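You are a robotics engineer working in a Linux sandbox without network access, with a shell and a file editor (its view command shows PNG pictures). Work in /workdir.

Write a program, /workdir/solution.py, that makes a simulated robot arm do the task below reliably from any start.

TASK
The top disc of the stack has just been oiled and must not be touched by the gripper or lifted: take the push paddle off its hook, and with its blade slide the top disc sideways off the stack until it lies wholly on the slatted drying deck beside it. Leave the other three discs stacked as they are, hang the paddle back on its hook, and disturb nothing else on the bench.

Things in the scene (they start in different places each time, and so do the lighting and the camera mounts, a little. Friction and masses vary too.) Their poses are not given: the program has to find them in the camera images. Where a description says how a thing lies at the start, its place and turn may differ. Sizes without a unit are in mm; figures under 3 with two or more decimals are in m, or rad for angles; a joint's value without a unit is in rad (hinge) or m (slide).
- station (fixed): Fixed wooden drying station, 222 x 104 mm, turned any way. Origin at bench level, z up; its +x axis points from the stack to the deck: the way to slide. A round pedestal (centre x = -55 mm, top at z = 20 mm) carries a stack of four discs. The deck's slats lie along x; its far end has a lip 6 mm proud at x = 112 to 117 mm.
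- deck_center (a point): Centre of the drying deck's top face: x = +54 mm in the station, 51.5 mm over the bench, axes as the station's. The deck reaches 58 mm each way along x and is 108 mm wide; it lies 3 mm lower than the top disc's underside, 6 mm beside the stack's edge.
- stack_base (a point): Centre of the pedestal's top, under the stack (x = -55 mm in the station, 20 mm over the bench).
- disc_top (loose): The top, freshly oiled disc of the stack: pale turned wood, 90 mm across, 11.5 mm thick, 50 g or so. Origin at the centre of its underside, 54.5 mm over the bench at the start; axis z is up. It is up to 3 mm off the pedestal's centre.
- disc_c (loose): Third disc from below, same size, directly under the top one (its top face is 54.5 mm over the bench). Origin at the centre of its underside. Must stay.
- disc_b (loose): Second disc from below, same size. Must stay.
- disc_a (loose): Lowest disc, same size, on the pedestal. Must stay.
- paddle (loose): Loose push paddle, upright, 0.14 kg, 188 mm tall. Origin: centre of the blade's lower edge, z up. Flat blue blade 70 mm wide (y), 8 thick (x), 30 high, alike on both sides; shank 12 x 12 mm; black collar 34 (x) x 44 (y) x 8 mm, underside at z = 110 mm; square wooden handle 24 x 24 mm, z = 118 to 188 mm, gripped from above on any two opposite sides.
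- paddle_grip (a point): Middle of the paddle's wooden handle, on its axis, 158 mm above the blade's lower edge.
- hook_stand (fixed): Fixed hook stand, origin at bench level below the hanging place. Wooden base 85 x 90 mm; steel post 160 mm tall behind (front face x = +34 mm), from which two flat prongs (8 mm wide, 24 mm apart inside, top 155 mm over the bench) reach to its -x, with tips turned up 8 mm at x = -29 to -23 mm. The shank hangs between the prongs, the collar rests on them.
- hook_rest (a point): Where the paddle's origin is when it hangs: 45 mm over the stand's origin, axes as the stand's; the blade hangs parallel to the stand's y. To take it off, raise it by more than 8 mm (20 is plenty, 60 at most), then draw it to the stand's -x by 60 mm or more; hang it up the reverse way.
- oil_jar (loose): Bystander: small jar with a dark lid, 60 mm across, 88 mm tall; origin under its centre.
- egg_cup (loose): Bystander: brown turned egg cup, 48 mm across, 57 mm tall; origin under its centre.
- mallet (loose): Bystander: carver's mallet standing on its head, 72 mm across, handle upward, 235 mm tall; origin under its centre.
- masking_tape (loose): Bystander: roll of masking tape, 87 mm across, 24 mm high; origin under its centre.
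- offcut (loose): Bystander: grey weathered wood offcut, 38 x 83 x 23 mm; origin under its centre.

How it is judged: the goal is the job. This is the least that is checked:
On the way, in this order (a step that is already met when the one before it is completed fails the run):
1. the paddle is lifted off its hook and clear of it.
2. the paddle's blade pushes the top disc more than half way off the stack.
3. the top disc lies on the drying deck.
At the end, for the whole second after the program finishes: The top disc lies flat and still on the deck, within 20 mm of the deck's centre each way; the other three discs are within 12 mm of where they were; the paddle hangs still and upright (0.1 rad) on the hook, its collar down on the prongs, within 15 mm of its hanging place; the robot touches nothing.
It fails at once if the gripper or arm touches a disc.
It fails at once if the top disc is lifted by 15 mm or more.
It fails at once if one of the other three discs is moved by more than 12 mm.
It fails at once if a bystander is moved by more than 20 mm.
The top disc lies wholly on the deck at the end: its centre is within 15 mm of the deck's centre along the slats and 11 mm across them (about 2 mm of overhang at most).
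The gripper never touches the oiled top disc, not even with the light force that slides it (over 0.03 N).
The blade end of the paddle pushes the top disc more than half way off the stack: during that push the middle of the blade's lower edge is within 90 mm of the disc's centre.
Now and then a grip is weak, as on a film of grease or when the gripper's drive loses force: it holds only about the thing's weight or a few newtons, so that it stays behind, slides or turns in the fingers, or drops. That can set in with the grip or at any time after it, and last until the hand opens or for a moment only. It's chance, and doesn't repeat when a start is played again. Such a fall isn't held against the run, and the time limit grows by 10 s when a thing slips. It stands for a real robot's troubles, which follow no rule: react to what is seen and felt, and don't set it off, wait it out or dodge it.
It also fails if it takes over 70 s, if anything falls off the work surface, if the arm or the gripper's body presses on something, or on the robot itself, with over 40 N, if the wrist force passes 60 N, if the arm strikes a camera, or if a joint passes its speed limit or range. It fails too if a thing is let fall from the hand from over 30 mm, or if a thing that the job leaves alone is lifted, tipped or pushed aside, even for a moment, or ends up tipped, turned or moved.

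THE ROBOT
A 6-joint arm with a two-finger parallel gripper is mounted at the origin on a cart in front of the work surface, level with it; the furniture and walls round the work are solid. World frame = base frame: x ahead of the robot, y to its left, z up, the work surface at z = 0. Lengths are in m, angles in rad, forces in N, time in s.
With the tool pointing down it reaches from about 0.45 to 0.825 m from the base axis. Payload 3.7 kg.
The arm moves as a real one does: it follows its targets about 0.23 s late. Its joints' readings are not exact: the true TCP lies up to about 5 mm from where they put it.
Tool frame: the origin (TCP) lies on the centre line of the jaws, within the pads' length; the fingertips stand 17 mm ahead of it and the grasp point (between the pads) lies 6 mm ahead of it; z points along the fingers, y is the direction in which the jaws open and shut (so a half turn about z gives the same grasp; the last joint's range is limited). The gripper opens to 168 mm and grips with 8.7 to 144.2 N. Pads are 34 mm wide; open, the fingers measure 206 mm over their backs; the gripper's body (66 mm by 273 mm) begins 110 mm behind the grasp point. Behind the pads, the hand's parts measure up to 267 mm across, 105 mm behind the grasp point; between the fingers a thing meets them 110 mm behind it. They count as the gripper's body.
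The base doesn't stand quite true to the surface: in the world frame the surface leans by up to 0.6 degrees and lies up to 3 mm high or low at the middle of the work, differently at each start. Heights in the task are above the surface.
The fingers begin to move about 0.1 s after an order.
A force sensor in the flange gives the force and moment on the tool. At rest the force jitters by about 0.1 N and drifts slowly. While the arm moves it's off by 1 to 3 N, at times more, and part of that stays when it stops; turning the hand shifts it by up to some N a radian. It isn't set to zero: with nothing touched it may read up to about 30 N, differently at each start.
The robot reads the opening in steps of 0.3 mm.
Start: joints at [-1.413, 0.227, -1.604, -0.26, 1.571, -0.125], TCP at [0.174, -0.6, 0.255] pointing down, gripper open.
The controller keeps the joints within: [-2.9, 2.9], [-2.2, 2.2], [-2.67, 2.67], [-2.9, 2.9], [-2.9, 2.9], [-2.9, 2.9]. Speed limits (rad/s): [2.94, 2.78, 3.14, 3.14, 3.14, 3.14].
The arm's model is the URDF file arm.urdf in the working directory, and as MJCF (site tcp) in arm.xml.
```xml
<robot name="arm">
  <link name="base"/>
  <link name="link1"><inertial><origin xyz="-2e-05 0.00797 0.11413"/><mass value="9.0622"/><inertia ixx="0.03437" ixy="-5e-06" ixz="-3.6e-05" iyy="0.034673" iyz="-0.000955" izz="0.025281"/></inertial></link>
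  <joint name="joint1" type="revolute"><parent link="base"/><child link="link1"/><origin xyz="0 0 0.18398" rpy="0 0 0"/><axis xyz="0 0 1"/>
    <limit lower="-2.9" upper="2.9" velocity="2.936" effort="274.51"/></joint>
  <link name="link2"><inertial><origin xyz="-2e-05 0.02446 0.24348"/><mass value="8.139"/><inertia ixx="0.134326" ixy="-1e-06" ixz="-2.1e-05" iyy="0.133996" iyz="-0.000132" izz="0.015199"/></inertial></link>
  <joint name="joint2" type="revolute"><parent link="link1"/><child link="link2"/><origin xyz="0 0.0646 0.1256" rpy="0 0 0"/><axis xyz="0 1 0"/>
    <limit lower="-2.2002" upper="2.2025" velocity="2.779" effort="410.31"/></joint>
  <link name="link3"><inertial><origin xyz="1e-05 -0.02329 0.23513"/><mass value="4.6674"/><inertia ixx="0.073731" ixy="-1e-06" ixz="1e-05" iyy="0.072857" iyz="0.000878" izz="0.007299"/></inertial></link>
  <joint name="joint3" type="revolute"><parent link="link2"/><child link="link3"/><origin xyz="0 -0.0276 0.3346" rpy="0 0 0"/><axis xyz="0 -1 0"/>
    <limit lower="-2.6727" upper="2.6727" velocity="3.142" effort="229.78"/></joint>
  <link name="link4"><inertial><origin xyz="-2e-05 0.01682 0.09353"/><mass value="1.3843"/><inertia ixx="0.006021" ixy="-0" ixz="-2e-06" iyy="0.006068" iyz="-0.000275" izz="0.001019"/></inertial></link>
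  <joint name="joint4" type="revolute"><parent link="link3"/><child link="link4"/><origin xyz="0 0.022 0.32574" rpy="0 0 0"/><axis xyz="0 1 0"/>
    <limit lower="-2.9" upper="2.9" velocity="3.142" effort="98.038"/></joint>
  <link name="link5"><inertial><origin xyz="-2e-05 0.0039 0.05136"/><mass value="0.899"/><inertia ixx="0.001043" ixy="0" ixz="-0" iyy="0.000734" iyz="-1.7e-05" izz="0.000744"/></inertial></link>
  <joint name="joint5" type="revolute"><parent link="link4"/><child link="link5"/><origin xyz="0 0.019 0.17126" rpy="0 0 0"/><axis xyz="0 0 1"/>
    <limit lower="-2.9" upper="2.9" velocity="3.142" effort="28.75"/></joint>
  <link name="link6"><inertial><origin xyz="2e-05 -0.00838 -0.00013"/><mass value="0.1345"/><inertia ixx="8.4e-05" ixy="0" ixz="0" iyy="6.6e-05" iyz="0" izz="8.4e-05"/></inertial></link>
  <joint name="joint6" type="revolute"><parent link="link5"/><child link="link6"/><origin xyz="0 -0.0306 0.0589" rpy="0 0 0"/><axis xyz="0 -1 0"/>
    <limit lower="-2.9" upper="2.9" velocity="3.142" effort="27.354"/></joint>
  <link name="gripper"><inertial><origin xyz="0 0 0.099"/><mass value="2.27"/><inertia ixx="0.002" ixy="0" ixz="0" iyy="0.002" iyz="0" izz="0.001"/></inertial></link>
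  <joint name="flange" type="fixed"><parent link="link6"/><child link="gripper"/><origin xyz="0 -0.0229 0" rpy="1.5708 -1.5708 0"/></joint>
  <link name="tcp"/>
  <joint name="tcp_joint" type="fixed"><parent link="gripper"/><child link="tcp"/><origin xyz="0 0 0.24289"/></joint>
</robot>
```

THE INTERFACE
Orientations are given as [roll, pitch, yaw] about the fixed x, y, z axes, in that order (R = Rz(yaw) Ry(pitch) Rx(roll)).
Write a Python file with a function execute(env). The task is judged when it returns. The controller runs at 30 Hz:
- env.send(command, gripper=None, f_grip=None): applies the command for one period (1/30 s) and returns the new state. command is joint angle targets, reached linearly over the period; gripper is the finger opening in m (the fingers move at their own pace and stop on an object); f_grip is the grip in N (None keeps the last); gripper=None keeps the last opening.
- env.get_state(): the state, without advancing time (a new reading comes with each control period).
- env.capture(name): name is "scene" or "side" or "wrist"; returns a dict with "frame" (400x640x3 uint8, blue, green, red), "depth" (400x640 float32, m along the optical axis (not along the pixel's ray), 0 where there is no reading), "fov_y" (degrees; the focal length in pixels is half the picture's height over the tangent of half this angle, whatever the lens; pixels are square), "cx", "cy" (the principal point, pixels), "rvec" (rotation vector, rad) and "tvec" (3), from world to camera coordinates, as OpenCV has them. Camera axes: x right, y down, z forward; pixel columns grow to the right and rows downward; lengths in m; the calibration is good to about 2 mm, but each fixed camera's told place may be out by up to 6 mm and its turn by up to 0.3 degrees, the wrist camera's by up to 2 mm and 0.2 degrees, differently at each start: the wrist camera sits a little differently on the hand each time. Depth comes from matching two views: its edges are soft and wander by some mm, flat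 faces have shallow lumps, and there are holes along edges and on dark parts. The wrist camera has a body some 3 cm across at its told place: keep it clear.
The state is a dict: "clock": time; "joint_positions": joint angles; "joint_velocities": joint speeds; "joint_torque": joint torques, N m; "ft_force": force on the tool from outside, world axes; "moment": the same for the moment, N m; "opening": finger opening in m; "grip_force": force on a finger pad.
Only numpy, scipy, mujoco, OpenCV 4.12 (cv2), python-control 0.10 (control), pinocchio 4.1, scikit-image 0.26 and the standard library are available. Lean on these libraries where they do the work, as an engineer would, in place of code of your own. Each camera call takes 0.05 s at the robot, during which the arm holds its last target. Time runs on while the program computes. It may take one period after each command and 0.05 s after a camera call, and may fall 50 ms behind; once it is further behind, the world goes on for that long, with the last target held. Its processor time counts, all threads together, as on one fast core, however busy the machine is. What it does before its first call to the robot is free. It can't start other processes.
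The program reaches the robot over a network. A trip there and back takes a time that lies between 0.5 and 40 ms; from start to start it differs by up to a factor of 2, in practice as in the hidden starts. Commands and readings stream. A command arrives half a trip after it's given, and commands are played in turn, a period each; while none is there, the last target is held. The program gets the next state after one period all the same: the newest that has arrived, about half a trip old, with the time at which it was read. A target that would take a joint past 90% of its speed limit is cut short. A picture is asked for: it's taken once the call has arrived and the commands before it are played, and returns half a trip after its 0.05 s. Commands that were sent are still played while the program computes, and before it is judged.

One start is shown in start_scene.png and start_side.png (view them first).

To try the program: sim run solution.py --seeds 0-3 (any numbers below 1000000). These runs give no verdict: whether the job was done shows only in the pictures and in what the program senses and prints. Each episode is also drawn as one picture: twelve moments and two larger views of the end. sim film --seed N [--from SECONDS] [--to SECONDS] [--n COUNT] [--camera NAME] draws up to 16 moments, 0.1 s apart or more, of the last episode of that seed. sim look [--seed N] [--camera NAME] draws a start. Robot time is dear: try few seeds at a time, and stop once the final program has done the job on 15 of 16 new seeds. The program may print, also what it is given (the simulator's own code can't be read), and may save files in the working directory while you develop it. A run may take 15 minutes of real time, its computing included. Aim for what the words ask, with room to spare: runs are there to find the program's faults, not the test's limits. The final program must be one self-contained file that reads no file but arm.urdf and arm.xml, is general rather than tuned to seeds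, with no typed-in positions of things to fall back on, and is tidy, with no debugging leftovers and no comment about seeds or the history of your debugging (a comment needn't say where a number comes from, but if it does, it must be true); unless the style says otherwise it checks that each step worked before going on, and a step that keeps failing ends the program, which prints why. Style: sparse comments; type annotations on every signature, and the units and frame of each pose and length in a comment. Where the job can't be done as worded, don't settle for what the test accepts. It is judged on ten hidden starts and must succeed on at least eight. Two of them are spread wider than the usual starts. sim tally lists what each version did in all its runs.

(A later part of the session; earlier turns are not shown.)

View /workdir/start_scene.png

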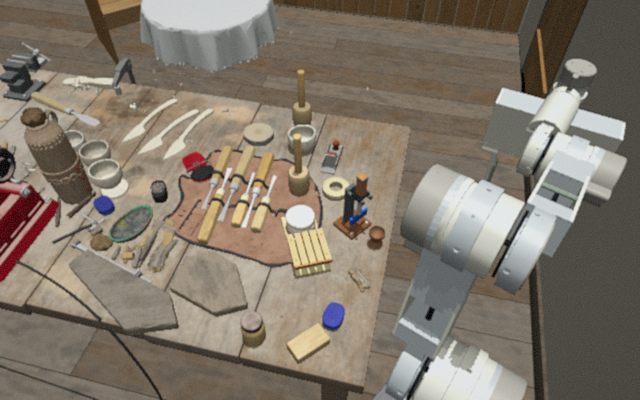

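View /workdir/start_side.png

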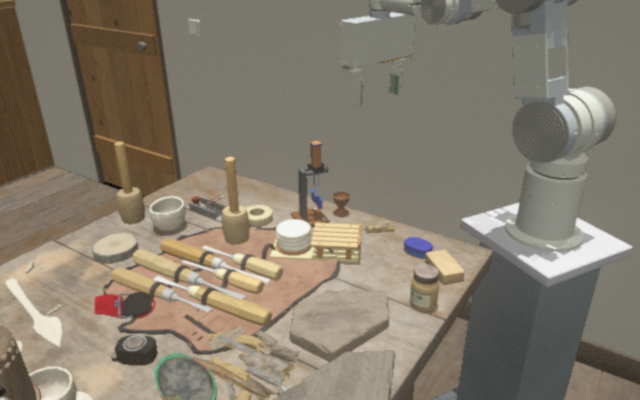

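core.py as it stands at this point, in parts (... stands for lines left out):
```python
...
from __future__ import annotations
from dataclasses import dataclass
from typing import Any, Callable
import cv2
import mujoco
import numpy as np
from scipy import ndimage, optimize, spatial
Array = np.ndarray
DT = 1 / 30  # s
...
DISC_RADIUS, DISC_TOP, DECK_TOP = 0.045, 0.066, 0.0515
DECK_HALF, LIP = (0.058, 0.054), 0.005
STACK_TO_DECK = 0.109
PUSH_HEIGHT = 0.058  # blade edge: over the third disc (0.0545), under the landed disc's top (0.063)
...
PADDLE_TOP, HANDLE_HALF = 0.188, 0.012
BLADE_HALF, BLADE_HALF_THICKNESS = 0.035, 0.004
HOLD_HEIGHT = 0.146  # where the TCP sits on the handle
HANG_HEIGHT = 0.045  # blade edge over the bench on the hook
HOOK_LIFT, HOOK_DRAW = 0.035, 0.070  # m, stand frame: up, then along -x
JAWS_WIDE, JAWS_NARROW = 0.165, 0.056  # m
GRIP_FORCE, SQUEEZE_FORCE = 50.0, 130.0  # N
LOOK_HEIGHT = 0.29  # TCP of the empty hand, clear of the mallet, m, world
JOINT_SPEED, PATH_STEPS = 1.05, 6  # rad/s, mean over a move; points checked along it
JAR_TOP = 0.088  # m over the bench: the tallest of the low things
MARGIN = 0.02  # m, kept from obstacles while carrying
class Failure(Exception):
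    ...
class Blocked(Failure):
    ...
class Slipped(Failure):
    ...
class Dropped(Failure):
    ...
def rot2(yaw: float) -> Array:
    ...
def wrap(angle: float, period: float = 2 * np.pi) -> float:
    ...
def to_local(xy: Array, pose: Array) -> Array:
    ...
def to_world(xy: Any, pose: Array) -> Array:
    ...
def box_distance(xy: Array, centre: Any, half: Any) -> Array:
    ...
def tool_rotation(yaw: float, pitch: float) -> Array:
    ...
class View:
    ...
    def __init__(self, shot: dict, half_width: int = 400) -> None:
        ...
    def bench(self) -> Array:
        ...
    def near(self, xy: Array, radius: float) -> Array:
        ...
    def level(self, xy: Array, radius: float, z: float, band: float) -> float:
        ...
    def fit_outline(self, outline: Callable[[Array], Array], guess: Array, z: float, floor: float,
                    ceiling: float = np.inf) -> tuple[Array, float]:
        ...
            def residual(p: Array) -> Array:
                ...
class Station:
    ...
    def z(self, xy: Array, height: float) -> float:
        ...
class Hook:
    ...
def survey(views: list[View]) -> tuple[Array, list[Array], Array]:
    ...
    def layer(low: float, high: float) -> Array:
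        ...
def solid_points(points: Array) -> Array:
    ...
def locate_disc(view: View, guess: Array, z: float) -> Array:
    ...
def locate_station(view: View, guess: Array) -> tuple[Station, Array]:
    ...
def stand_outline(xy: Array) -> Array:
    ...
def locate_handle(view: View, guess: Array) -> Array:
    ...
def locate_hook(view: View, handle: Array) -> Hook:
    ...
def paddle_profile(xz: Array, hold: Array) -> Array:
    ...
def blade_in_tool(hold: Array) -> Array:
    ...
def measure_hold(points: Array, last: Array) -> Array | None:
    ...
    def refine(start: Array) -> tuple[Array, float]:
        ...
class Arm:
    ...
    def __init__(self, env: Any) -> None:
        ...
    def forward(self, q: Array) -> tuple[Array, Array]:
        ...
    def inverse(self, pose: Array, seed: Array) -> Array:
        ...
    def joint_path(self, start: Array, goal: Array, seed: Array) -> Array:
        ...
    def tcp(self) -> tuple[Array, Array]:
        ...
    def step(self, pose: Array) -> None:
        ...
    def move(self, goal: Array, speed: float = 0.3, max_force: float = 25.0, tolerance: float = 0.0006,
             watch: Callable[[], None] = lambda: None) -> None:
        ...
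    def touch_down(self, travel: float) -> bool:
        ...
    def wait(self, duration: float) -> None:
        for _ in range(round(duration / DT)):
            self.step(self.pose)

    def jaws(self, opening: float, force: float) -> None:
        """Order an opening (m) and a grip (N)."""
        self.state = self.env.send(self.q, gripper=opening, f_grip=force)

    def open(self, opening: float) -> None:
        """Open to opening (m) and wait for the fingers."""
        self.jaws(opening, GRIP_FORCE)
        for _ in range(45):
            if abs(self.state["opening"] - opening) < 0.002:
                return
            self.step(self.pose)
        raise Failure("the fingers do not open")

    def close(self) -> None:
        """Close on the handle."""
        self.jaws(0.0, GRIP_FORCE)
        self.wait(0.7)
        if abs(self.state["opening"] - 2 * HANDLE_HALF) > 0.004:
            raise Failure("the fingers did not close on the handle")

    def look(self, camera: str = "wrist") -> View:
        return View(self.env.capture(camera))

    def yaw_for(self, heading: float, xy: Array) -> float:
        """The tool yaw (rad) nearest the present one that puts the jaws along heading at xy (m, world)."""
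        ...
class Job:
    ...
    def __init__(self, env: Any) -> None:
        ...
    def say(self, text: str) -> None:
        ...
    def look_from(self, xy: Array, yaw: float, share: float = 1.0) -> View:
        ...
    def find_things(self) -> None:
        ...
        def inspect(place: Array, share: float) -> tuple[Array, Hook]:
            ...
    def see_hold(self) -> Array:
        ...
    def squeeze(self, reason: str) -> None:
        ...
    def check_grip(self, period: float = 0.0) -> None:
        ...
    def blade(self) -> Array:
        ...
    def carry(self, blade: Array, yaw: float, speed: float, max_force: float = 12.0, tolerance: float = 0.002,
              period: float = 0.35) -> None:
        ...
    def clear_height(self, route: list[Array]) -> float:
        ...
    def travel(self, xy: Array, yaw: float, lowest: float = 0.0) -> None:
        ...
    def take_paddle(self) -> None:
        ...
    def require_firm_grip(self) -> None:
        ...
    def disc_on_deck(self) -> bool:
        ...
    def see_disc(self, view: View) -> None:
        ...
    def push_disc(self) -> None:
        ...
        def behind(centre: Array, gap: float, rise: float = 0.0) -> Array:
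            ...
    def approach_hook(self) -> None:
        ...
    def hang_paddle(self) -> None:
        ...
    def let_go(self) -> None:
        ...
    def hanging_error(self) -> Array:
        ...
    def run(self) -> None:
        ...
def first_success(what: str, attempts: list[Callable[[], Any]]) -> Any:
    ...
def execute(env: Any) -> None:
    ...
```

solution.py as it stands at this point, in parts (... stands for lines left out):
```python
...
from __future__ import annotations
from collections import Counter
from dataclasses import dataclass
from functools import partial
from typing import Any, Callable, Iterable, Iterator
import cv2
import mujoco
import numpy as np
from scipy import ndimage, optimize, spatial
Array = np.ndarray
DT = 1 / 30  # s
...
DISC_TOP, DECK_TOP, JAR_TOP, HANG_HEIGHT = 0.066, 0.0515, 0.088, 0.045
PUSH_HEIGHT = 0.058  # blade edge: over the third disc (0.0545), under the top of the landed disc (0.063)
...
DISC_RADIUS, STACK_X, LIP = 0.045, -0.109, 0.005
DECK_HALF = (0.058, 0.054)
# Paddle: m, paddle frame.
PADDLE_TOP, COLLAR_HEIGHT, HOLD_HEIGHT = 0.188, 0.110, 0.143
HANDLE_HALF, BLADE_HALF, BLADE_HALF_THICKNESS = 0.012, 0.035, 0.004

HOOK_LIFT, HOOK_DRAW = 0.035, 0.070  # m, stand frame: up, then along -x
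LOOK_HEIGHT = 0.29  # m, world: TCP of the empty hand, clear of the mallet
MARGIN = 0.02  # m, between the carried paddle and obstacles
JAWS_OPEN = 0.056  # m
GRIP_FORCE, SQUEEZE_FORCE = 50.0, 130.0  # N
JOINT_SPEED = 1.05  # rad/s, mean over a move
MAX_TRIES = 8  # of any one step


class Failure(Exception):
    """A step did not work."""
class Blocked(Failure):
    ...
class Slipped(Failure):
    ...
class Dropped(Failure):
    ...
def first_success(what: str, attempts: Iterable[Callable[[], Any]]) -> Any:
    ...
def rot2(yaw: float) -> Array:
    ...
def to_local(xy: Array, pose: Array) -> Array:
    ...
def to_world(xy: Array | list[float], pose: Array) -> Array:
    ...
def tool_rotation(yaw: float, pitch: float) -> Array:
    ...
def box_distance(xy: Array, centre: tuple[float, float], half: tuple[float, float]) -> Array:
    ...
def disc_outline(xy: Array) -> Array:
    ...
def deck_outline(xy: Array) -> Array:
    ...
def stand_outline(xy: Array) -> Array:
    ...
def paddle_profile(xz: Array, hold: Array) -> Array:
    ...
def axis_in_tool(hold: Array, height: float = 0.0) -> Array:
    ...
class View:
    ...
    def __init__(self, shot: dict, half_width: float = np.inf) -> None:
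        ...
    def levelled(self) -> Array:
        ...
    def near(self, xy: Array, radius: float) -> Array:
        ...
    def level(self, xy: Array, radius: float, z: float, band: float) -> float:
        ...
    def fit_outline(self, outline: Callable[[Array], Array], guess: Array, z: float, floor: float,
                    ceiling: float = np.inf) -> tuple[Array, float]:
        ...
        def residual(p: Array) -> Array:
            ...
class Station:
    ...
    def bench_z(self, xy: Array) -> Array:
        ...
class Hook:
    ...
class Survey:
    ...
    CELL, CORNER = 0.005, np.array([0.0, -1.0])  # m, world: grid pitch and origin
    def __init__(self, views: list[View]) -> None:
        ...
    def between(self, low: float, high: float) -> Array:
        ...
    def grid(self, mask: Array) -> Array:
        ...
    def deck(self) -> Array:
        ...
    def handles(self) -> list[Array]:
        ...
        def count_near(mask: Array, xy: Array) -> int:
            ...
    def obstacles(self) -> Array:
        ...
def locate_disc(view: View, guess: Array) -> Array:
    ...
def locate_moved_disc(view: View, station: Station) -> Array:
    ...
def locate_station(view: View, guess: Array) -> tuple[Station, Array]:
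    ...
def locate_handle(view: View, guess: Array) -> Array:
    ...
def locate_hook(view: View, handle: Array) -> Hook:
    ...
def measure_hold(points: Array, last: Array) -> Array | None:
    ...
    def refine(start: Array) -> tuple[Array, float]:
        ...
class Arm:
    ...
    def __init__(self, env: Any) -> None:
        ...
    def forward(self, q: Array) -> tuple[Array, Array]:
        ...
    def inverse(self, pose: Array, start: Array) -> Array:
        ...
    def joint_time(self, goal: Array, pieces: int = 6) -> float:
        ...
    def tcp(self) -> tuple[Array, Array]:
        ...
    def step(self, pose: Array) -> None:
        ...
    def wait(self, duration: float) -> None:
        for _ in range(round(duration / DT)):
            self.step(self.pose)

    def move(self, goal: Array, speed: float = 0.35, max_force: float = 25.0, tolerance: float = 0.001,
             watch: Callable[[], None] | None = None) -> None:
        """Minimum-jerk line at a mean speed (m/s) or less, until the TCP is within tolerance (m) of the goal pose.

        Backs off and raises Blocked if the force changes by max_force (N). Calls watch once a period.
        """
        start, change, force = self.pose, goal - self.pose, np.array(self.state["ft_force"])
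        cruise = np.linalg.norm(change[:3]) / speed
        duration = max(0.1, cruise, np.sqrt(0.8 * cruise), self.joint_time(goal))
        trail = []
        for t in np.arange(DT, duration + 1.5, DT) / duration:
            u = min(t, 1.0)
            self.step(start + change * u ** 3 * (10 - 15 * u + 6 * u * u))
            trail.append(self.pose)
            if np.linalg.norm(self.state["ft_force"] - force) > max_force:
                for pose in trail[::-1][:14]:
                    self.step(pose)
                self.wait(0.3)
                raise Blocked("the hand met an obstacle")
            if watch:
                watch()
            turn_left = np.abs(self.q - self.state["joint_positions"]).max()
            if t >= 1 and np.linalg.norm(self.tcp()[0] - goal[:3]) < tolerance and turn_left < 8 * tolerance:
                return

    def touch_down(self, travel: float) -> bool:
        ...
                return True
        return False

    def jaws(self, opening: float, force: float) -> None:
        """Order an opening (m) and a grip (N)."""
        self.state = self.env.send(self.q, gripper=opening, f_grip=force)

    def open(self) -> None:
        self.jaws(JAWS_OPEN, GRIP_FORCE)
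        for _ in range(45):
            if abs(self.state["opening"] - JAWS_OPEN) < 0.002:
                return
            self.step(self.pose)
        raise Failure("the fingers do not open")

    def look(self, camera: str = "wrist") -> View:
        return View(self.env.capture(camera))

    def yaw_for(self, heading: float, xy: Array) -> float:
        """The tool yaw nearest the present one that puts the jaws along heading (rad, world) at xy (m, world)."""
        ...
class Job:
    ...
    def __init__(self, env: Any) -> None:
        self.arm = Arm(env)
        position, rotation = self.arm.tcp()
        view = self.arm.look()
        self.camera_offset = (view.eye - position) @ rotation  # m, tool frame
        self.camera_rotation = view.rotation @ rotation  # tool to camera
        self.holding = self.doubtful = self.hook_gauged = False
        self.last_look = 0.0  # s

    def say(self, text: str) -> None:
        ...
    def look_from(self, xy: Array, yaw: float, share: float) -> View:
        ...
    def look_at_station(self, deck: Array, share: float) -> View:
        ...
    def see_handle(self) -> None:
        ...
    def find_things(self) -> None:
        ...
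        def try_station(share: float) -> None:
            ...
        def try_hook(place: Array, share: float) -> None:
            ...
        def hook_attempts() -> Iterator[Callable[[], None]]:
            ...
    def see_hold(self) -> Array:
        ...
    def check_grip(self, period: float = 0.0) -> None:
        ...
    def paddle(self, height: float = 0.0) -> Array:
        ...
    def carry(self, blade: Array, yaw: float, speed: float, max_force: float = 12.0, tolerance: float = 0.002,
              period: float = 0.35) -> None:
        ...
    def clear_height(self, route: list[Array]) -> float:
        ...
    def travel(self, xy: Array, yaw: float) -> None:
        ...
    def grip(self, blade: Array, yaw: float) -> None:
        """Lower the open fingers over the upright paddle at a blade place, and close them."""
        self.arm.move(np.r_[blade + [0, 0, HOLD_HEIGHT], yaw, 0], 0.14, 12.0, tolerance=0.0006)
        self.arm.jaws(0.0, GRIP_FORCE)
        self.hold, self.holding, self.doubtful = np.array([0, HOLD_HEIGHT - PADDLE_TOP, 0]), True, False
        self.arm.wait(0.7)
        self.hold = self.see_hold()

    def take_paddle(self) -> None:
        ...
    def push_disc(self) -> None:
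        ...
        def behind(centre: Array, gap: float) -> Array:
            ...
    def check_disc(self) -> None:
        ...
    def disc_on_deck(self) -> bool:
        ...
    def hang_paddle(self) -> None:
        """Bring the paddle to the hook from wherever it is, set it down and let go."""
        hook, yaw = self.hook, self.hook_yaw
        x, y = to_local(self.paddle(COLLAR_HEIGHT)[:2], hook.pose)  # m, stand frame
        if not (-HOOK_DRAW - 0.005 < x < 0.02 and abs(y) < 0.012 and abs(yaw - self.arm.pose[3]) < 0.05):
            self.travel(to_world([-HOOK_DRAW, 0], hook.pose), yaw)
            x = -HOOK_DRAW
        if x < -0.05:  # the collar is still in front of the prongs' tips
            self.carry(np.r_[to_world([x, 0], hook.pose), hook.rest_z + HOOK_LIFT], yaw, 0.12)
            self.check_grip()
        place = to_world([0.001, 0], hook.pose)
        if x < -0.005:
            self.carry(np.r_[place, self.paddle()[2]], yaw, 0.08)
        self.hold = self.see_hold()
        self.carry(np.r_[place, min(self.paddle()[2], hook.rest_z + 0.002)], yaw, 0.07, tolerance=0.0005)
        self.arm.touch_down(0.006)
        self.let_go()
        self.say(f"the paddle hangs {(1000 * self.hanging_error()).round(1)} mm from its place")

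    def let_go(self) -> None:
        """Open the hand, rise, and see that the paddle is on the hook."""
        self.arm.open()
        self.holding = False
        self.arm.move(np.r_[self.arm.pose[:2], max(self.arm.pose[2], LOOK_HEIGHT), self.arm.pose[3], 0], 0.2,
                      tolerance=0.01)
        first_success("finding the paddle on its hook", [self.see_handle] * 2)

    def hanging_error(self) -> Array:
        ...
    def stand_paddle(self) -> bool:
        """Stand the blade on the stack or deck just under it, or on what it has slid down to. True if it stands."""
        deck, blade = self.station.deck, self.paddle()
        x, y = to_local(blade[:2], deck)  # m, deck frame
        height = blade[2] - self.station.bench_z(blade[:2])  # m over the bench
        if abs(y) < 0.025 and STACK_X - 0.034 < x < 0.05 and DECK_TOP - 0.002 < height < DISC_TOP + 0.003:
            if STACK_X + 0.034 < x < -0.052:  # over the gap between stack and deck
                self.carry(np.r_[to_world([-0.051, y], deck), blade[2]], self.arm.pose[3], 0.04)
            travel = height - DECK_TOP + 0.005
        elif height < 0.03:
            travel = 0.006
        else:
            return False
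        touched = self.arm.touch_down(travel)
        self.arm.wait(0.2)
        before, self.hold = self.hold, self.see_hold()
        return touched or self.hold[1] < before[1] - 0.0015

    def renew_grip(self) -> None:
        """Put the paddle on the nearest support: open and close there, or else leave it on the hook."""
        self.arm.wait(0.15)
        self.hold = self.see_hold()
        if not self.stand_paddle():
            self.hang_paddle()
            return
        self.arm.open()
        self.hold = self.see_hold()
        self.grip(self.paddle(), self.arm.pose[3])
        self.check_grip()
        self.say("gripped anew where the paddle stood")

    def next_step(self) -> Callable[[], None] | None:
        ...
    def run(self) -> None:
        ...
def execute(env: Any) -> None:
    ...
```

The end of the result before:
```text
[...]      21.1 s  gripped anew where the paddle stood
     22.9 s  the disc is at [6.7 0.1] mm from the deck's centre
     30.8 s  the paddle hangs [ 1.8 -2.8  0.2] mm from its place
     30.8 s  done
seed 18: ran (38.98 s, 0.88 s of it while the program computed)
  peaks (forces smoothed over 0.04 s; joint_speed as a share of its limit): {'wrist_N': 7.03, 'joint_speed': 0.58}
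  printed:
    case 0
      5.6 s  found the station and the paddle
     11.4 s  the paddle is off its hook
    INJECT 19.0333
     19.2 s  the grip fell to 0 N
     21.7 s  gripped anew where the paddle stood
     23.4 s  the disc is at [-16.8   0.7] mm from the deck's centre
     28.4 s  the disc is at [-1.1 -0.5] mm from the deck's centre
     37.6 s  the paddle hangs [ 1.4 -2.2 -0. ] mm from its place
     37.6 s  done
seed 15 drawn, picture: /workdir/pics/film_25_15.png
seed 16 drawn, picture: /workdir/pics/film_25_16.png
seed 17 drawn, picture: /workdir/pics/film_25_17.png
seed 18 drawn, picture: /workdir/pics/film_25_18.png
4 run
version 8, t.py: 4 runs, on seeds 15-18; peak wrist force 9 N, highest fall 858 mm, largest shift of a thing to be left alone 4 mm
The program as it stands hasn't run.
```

```bash
cd /workdir; sim film --seed 16 --from 10.3 --to 12.5 --n 12 --camera wrist;  sim film --seed 17 --from 17.5 --to 21.3 --n 12 --camera wrist
```

View /workdir/pics/film_25_16.png

```text
picture: /workdir/pics/part_1_16.png
picture: /workdir/pics/part_2_17.png
```

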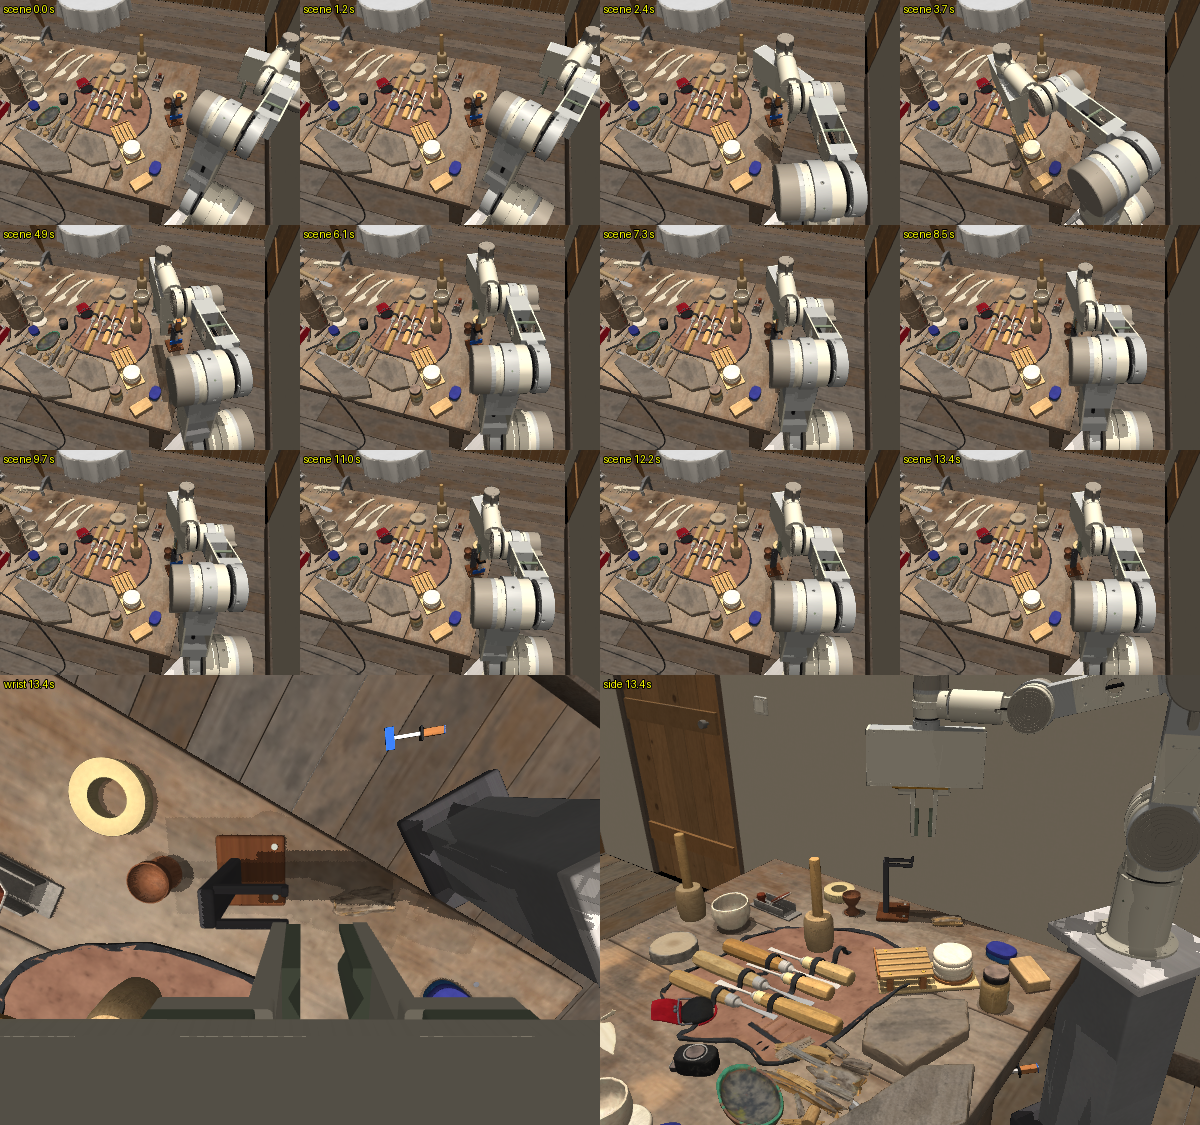

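View /workdir/pics/part_1_16.png

View /workdir/pics/part_2_17.png

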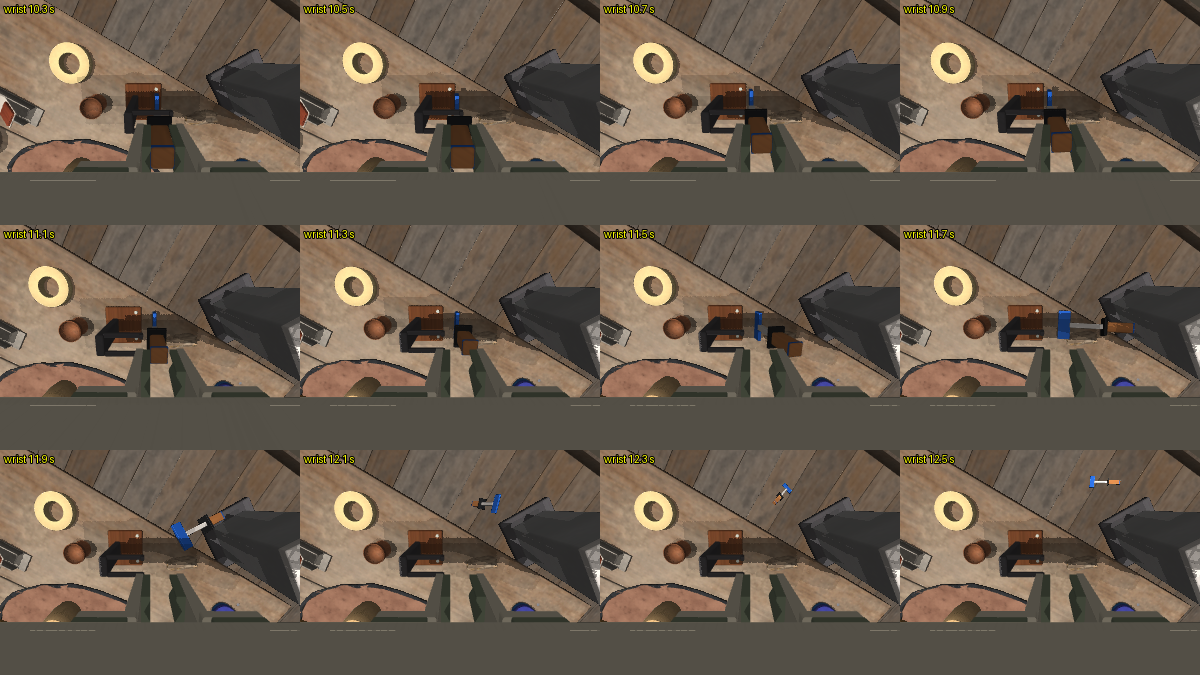

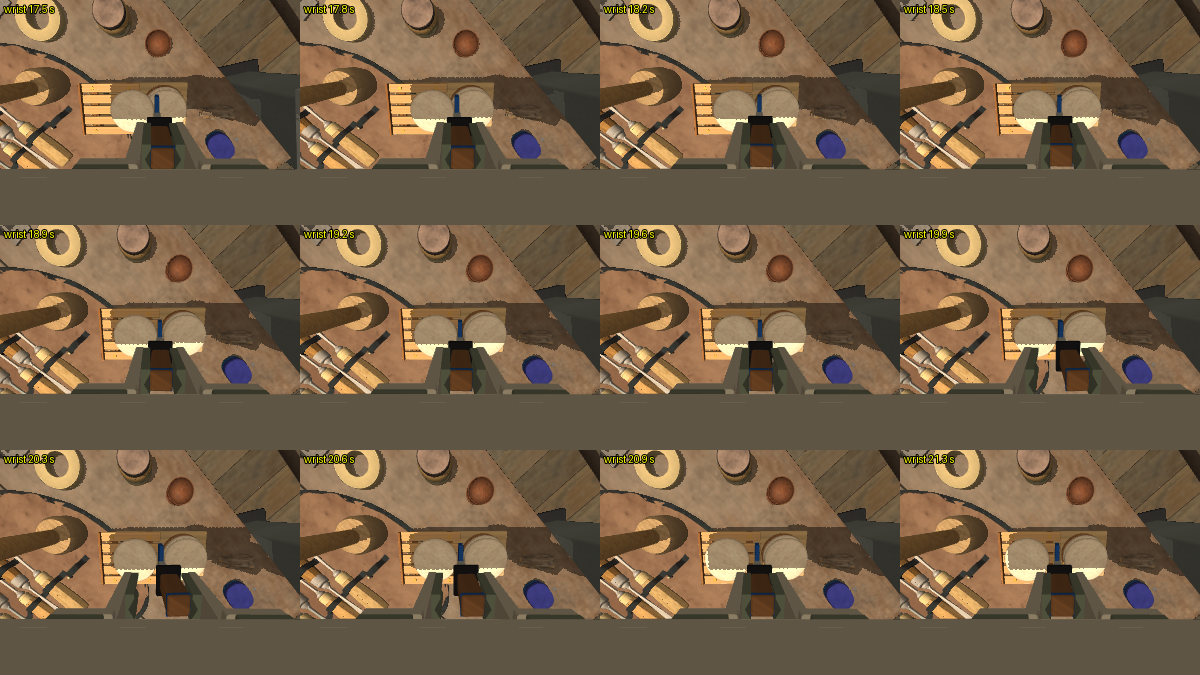

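```bash
cd /workdir; sim film --seed 18 --from 18.9 --to 22.2 --n 16 --camera wrist; python -c "
import cv2,numpy as np
im=cv2.imread('pics/part_3_18.png');print(im.shape)
T=[cv2.resize(im[r*225+50:r*225+170,c*300+80:c*300+220],None,fx=2.6,fy=2.6,interpolation=cv2.INTER_CUBIC) for r in range(4) for c in range(4)]
cv2.imwrite('m.png',np.vstack([np.hstack(T[i:i+4]) for i in (0,4,8,12)]))"
```

View /workdir/m.png

```text
picture: /workdir/pics/part_3_18.png
(900, 1200, 3)
```

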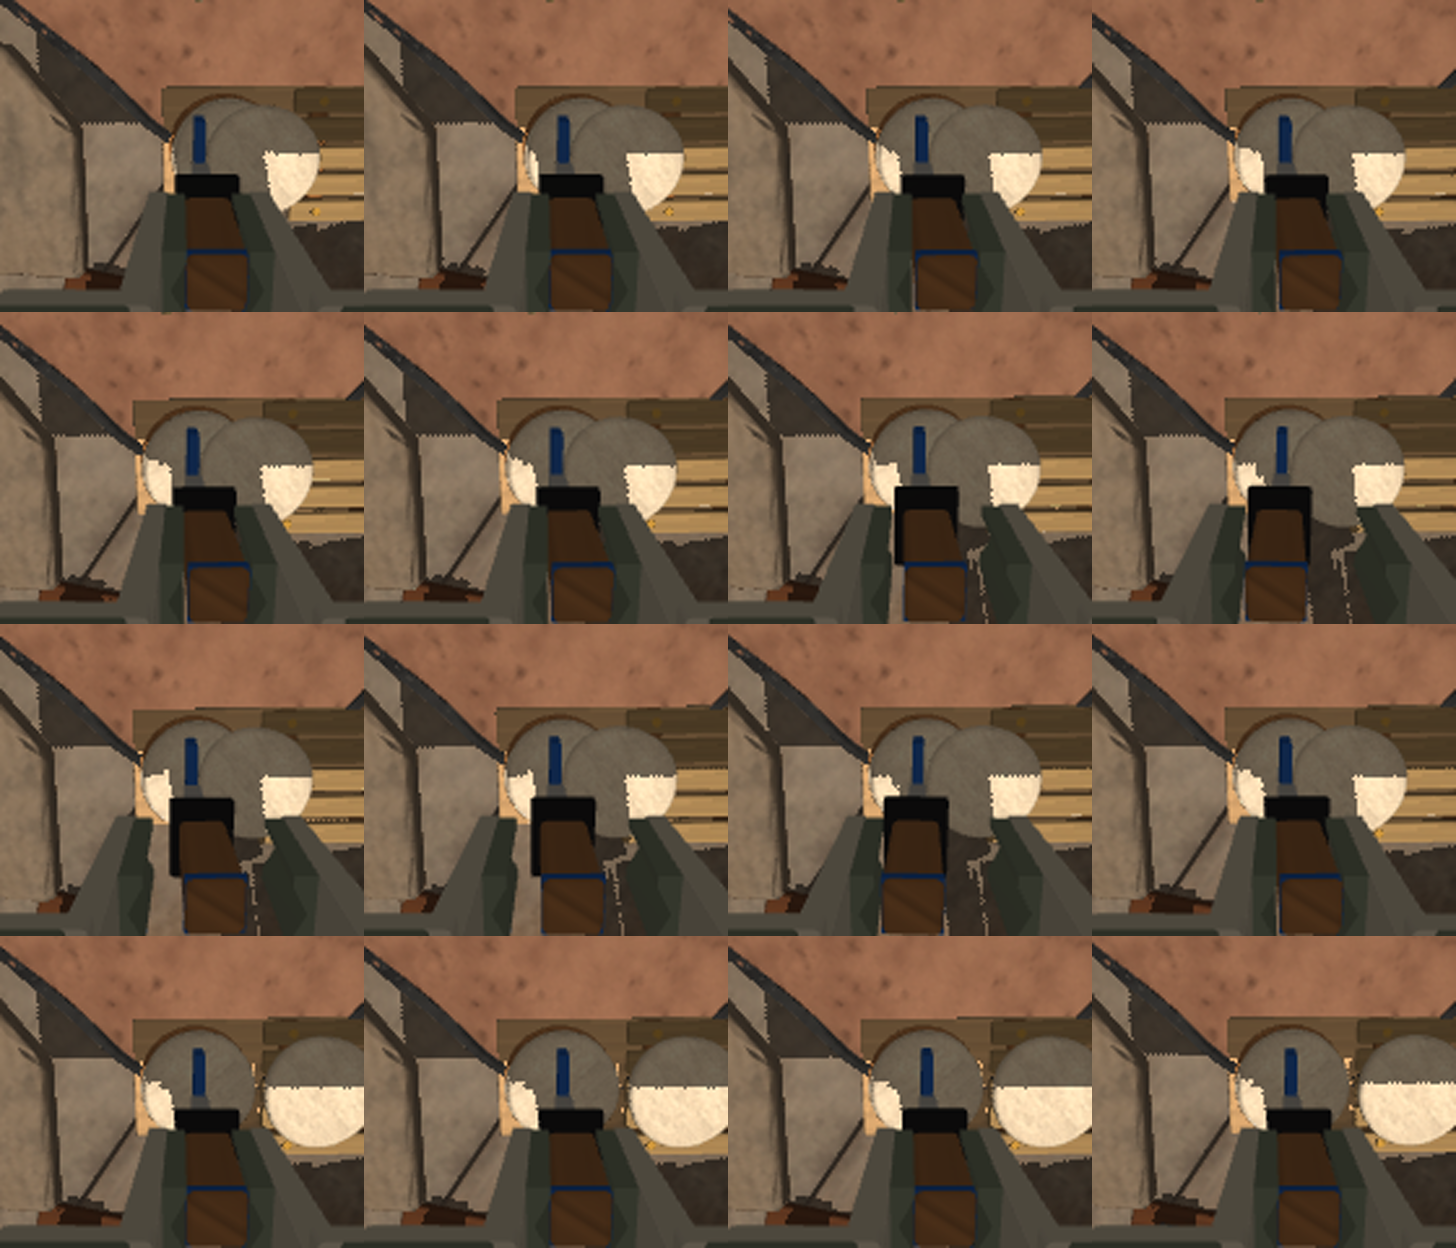

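```bash
cd /workdir; python - <<'E'
s=open('solution.py').read()
def rep(a,b):
    global s
    assert s.count(a)==1,a
    s=s.replace(a,b)
rep("JAWS_OPEN = 0.056  # m","JAWS_OPEN, JAWS_AJAR = 0.056, 0.036  # m")
rep("GRIP_FORCE, SQUEEZE_FORCE = 50.0, 130.0  # N","SOFT_FORCE, GRIP_FORCE, SQUEEZE_FORCE = 10.0, 50.0, 130.0  # N")
rep('''        Backs off and raises Blocked if the force changes by max_force (N). Calls watch once a period.
''','''        Backs off and raises Blocked if the force changes by max_force (N). Calls watch once a period; if that
        raises Slipped in a slow move, the target goes back to about where the lagging arm is.
''')
rep('''            if watch:
                watch()
''','''            try:
                if watch:
                    watch()
            except Slipped:
                if speed < 0.1:
                    for pose in trail[::-2][1:5]:
                        self.step(pose)
                raise
''')
rep('''    def open(self) -> None:
        self.jaws(JAWS_OPEN, GRIP_FORCE)
        for _ in range(45):
            if abs(self.state["opening"] - JAWS_OPEN) < 0.002:
                return
            self.step(self.pose)
        raise Failure("the fingers do not open")
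''','''    def open(self, opening: float) -> None:
        """Order an opening (m) and wait for it."""
        for _ in range(45):
            self.jaws(opening, GRIP_FORCE)
            if abs(self.state["opening"] - opening) < 0.002:
                return
        raise Failure("the fingers do not open")

    def close(self) -> None:
        """Close softly, so that the paddle is not jolted, and then firmly."""
        coarse = np.arange(self.state["opening"], JAWS_AJAR, -0.1 * DT)
        for opening in np.r_[coarse, np.arange(JAWS_AJAR, 0.017, -0.035 * DT)]:
            self.jaws(float(opening), SOFT_FORCE)
        self.jaws(0.0, GRIP_FORCE)
        self.wait(0.35)
''')
rep('''        self.arm.jaws(0.0, GRIP_FORCE)
        self.hold, self.holding, self.doubtful = np.array([0, HOLD_HEIGHT - PADDLE_TOP, 0]), True, False
        self.arm.wait(0.7)
''','''        self.arm.close()
        self.hold, self.holding, self.doubtful = np.array([0, HOLD_HEIGHT - PADDLE_TOP, 0]), True, False
''')
rep('''        self.arm.open()
        self.holding = False''','''        self.arm.open(JAWS_OPEN)
        self.holding = False''')
rep('''        self.arm.open()
        self.hold = self.see_hold()
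        self.grip(self.paddle(), self.arm.pose[3])
        self.check_grip()
''','''        self.arm.open(JAWS_OPEN if self.stood_before else JAWS_AJAR)
        self.stood_before = True
        self.hold = self.see_hold()
        self.grip(self.paddle(), self.arm.pose[3])
        self.check_grip()
''')
rep("self.holding = self.doubtful = self.hook_gauged = False","self.holding = self.doubtful = self.hook_gauged = self.stood_before = False")
rep('''            if STACK_X + 0.034 < x < -0.052:  # over the gap between stack and deck
                self.carry(np.r_[to_world([-0.051, y], deck), blade[2]], self.arm.pose[3], 0.04)
''','''            spot = max(x - 0.006, STACK_X - 0.034 if x < STACK_X + 0.035 else -0.051)  # not on a rim or the gap
            for along in (max(x, spot + 0.006), spot):  # ends 6 mm short of the disc
                self.carry(np.r_[to_world([along, y], deck), blade[2]], self.arm.pose[3], 0.05, tolerance=0.001)
''')
rep("if x < -0.05:  # the collar","if x < -0.047:  # the collar")
open('solution.py','w').write(s)
E
rm -f d/lock*; cat solution.py inj.py > t.py; for s in 18 17 16; do sim run t.py --seeds $s-$s | grep -v drawn; done; sim tally | tail -2
```

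```text
seed 18: ran (23.58 s, 0.23 s of it while the program computed)
  peaks (forces smoothed over 0.04 s; joint_speed as a share of its limit): {'wrist_N': 10.13, 'joint_speed': 0.58}
  printed:
    case 0
      5.1 s  found the station and the paddle
     11.3 s  the paddle is off its hook
    INJECT 18.925
     19.2 s  the grip fell to 0 N
     22.3 s  giving up the fingers do not open
1 run
seed 17: ran (26.23 s, 0.55 s of it while the program computed)
  peaks (forces smoothed over 0.04 s; joint_speed as a share of its limit): {'wrist_N': 11.08, 'joint_speed': 0.58}
  printed:
    case 1
      5.1 s  found the station and the paddle
     11.2 s  the paddle is off its hook
    INJECT 18.0833
     18.4 s  the grip fell to 0 N
     24.9 s  giving up the fingers do not open
1 run
seed 16: ran (38.61 s, 0.51 s of it while the program computed)
  peaks (forces smoothed over 0.04 s; joint_speed as a share of its limit): {'wrist_N': 30.94, 'joint_speed': 0.58}
  printed:
    case 2
      5.2 s  found the station and the paddle
    INJECT 10.6083
     10.9 s  the grip fell to 0 N
     11.8 s  the hand met an obstacle
     15.3 s  the paddle hangs [ 1.3 -2.1  0.1] mm from its place
     20.7 s  the paddle is off its hook
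     30.0 s  the disc is at [ 0.3 -1.5] mm from the deck's centre
     37.2 s  the paddle hangs [ 1.5 -2.   0.1] mm from its place
     37.2 s  done
1 run
version 9, t.py: 3 runs, on seeds 16-18; peak wrist force 31 N, highest fall 18 mm, largest shift of a thing to be left alone 1 mm
The program as it stands hasn't run.
```

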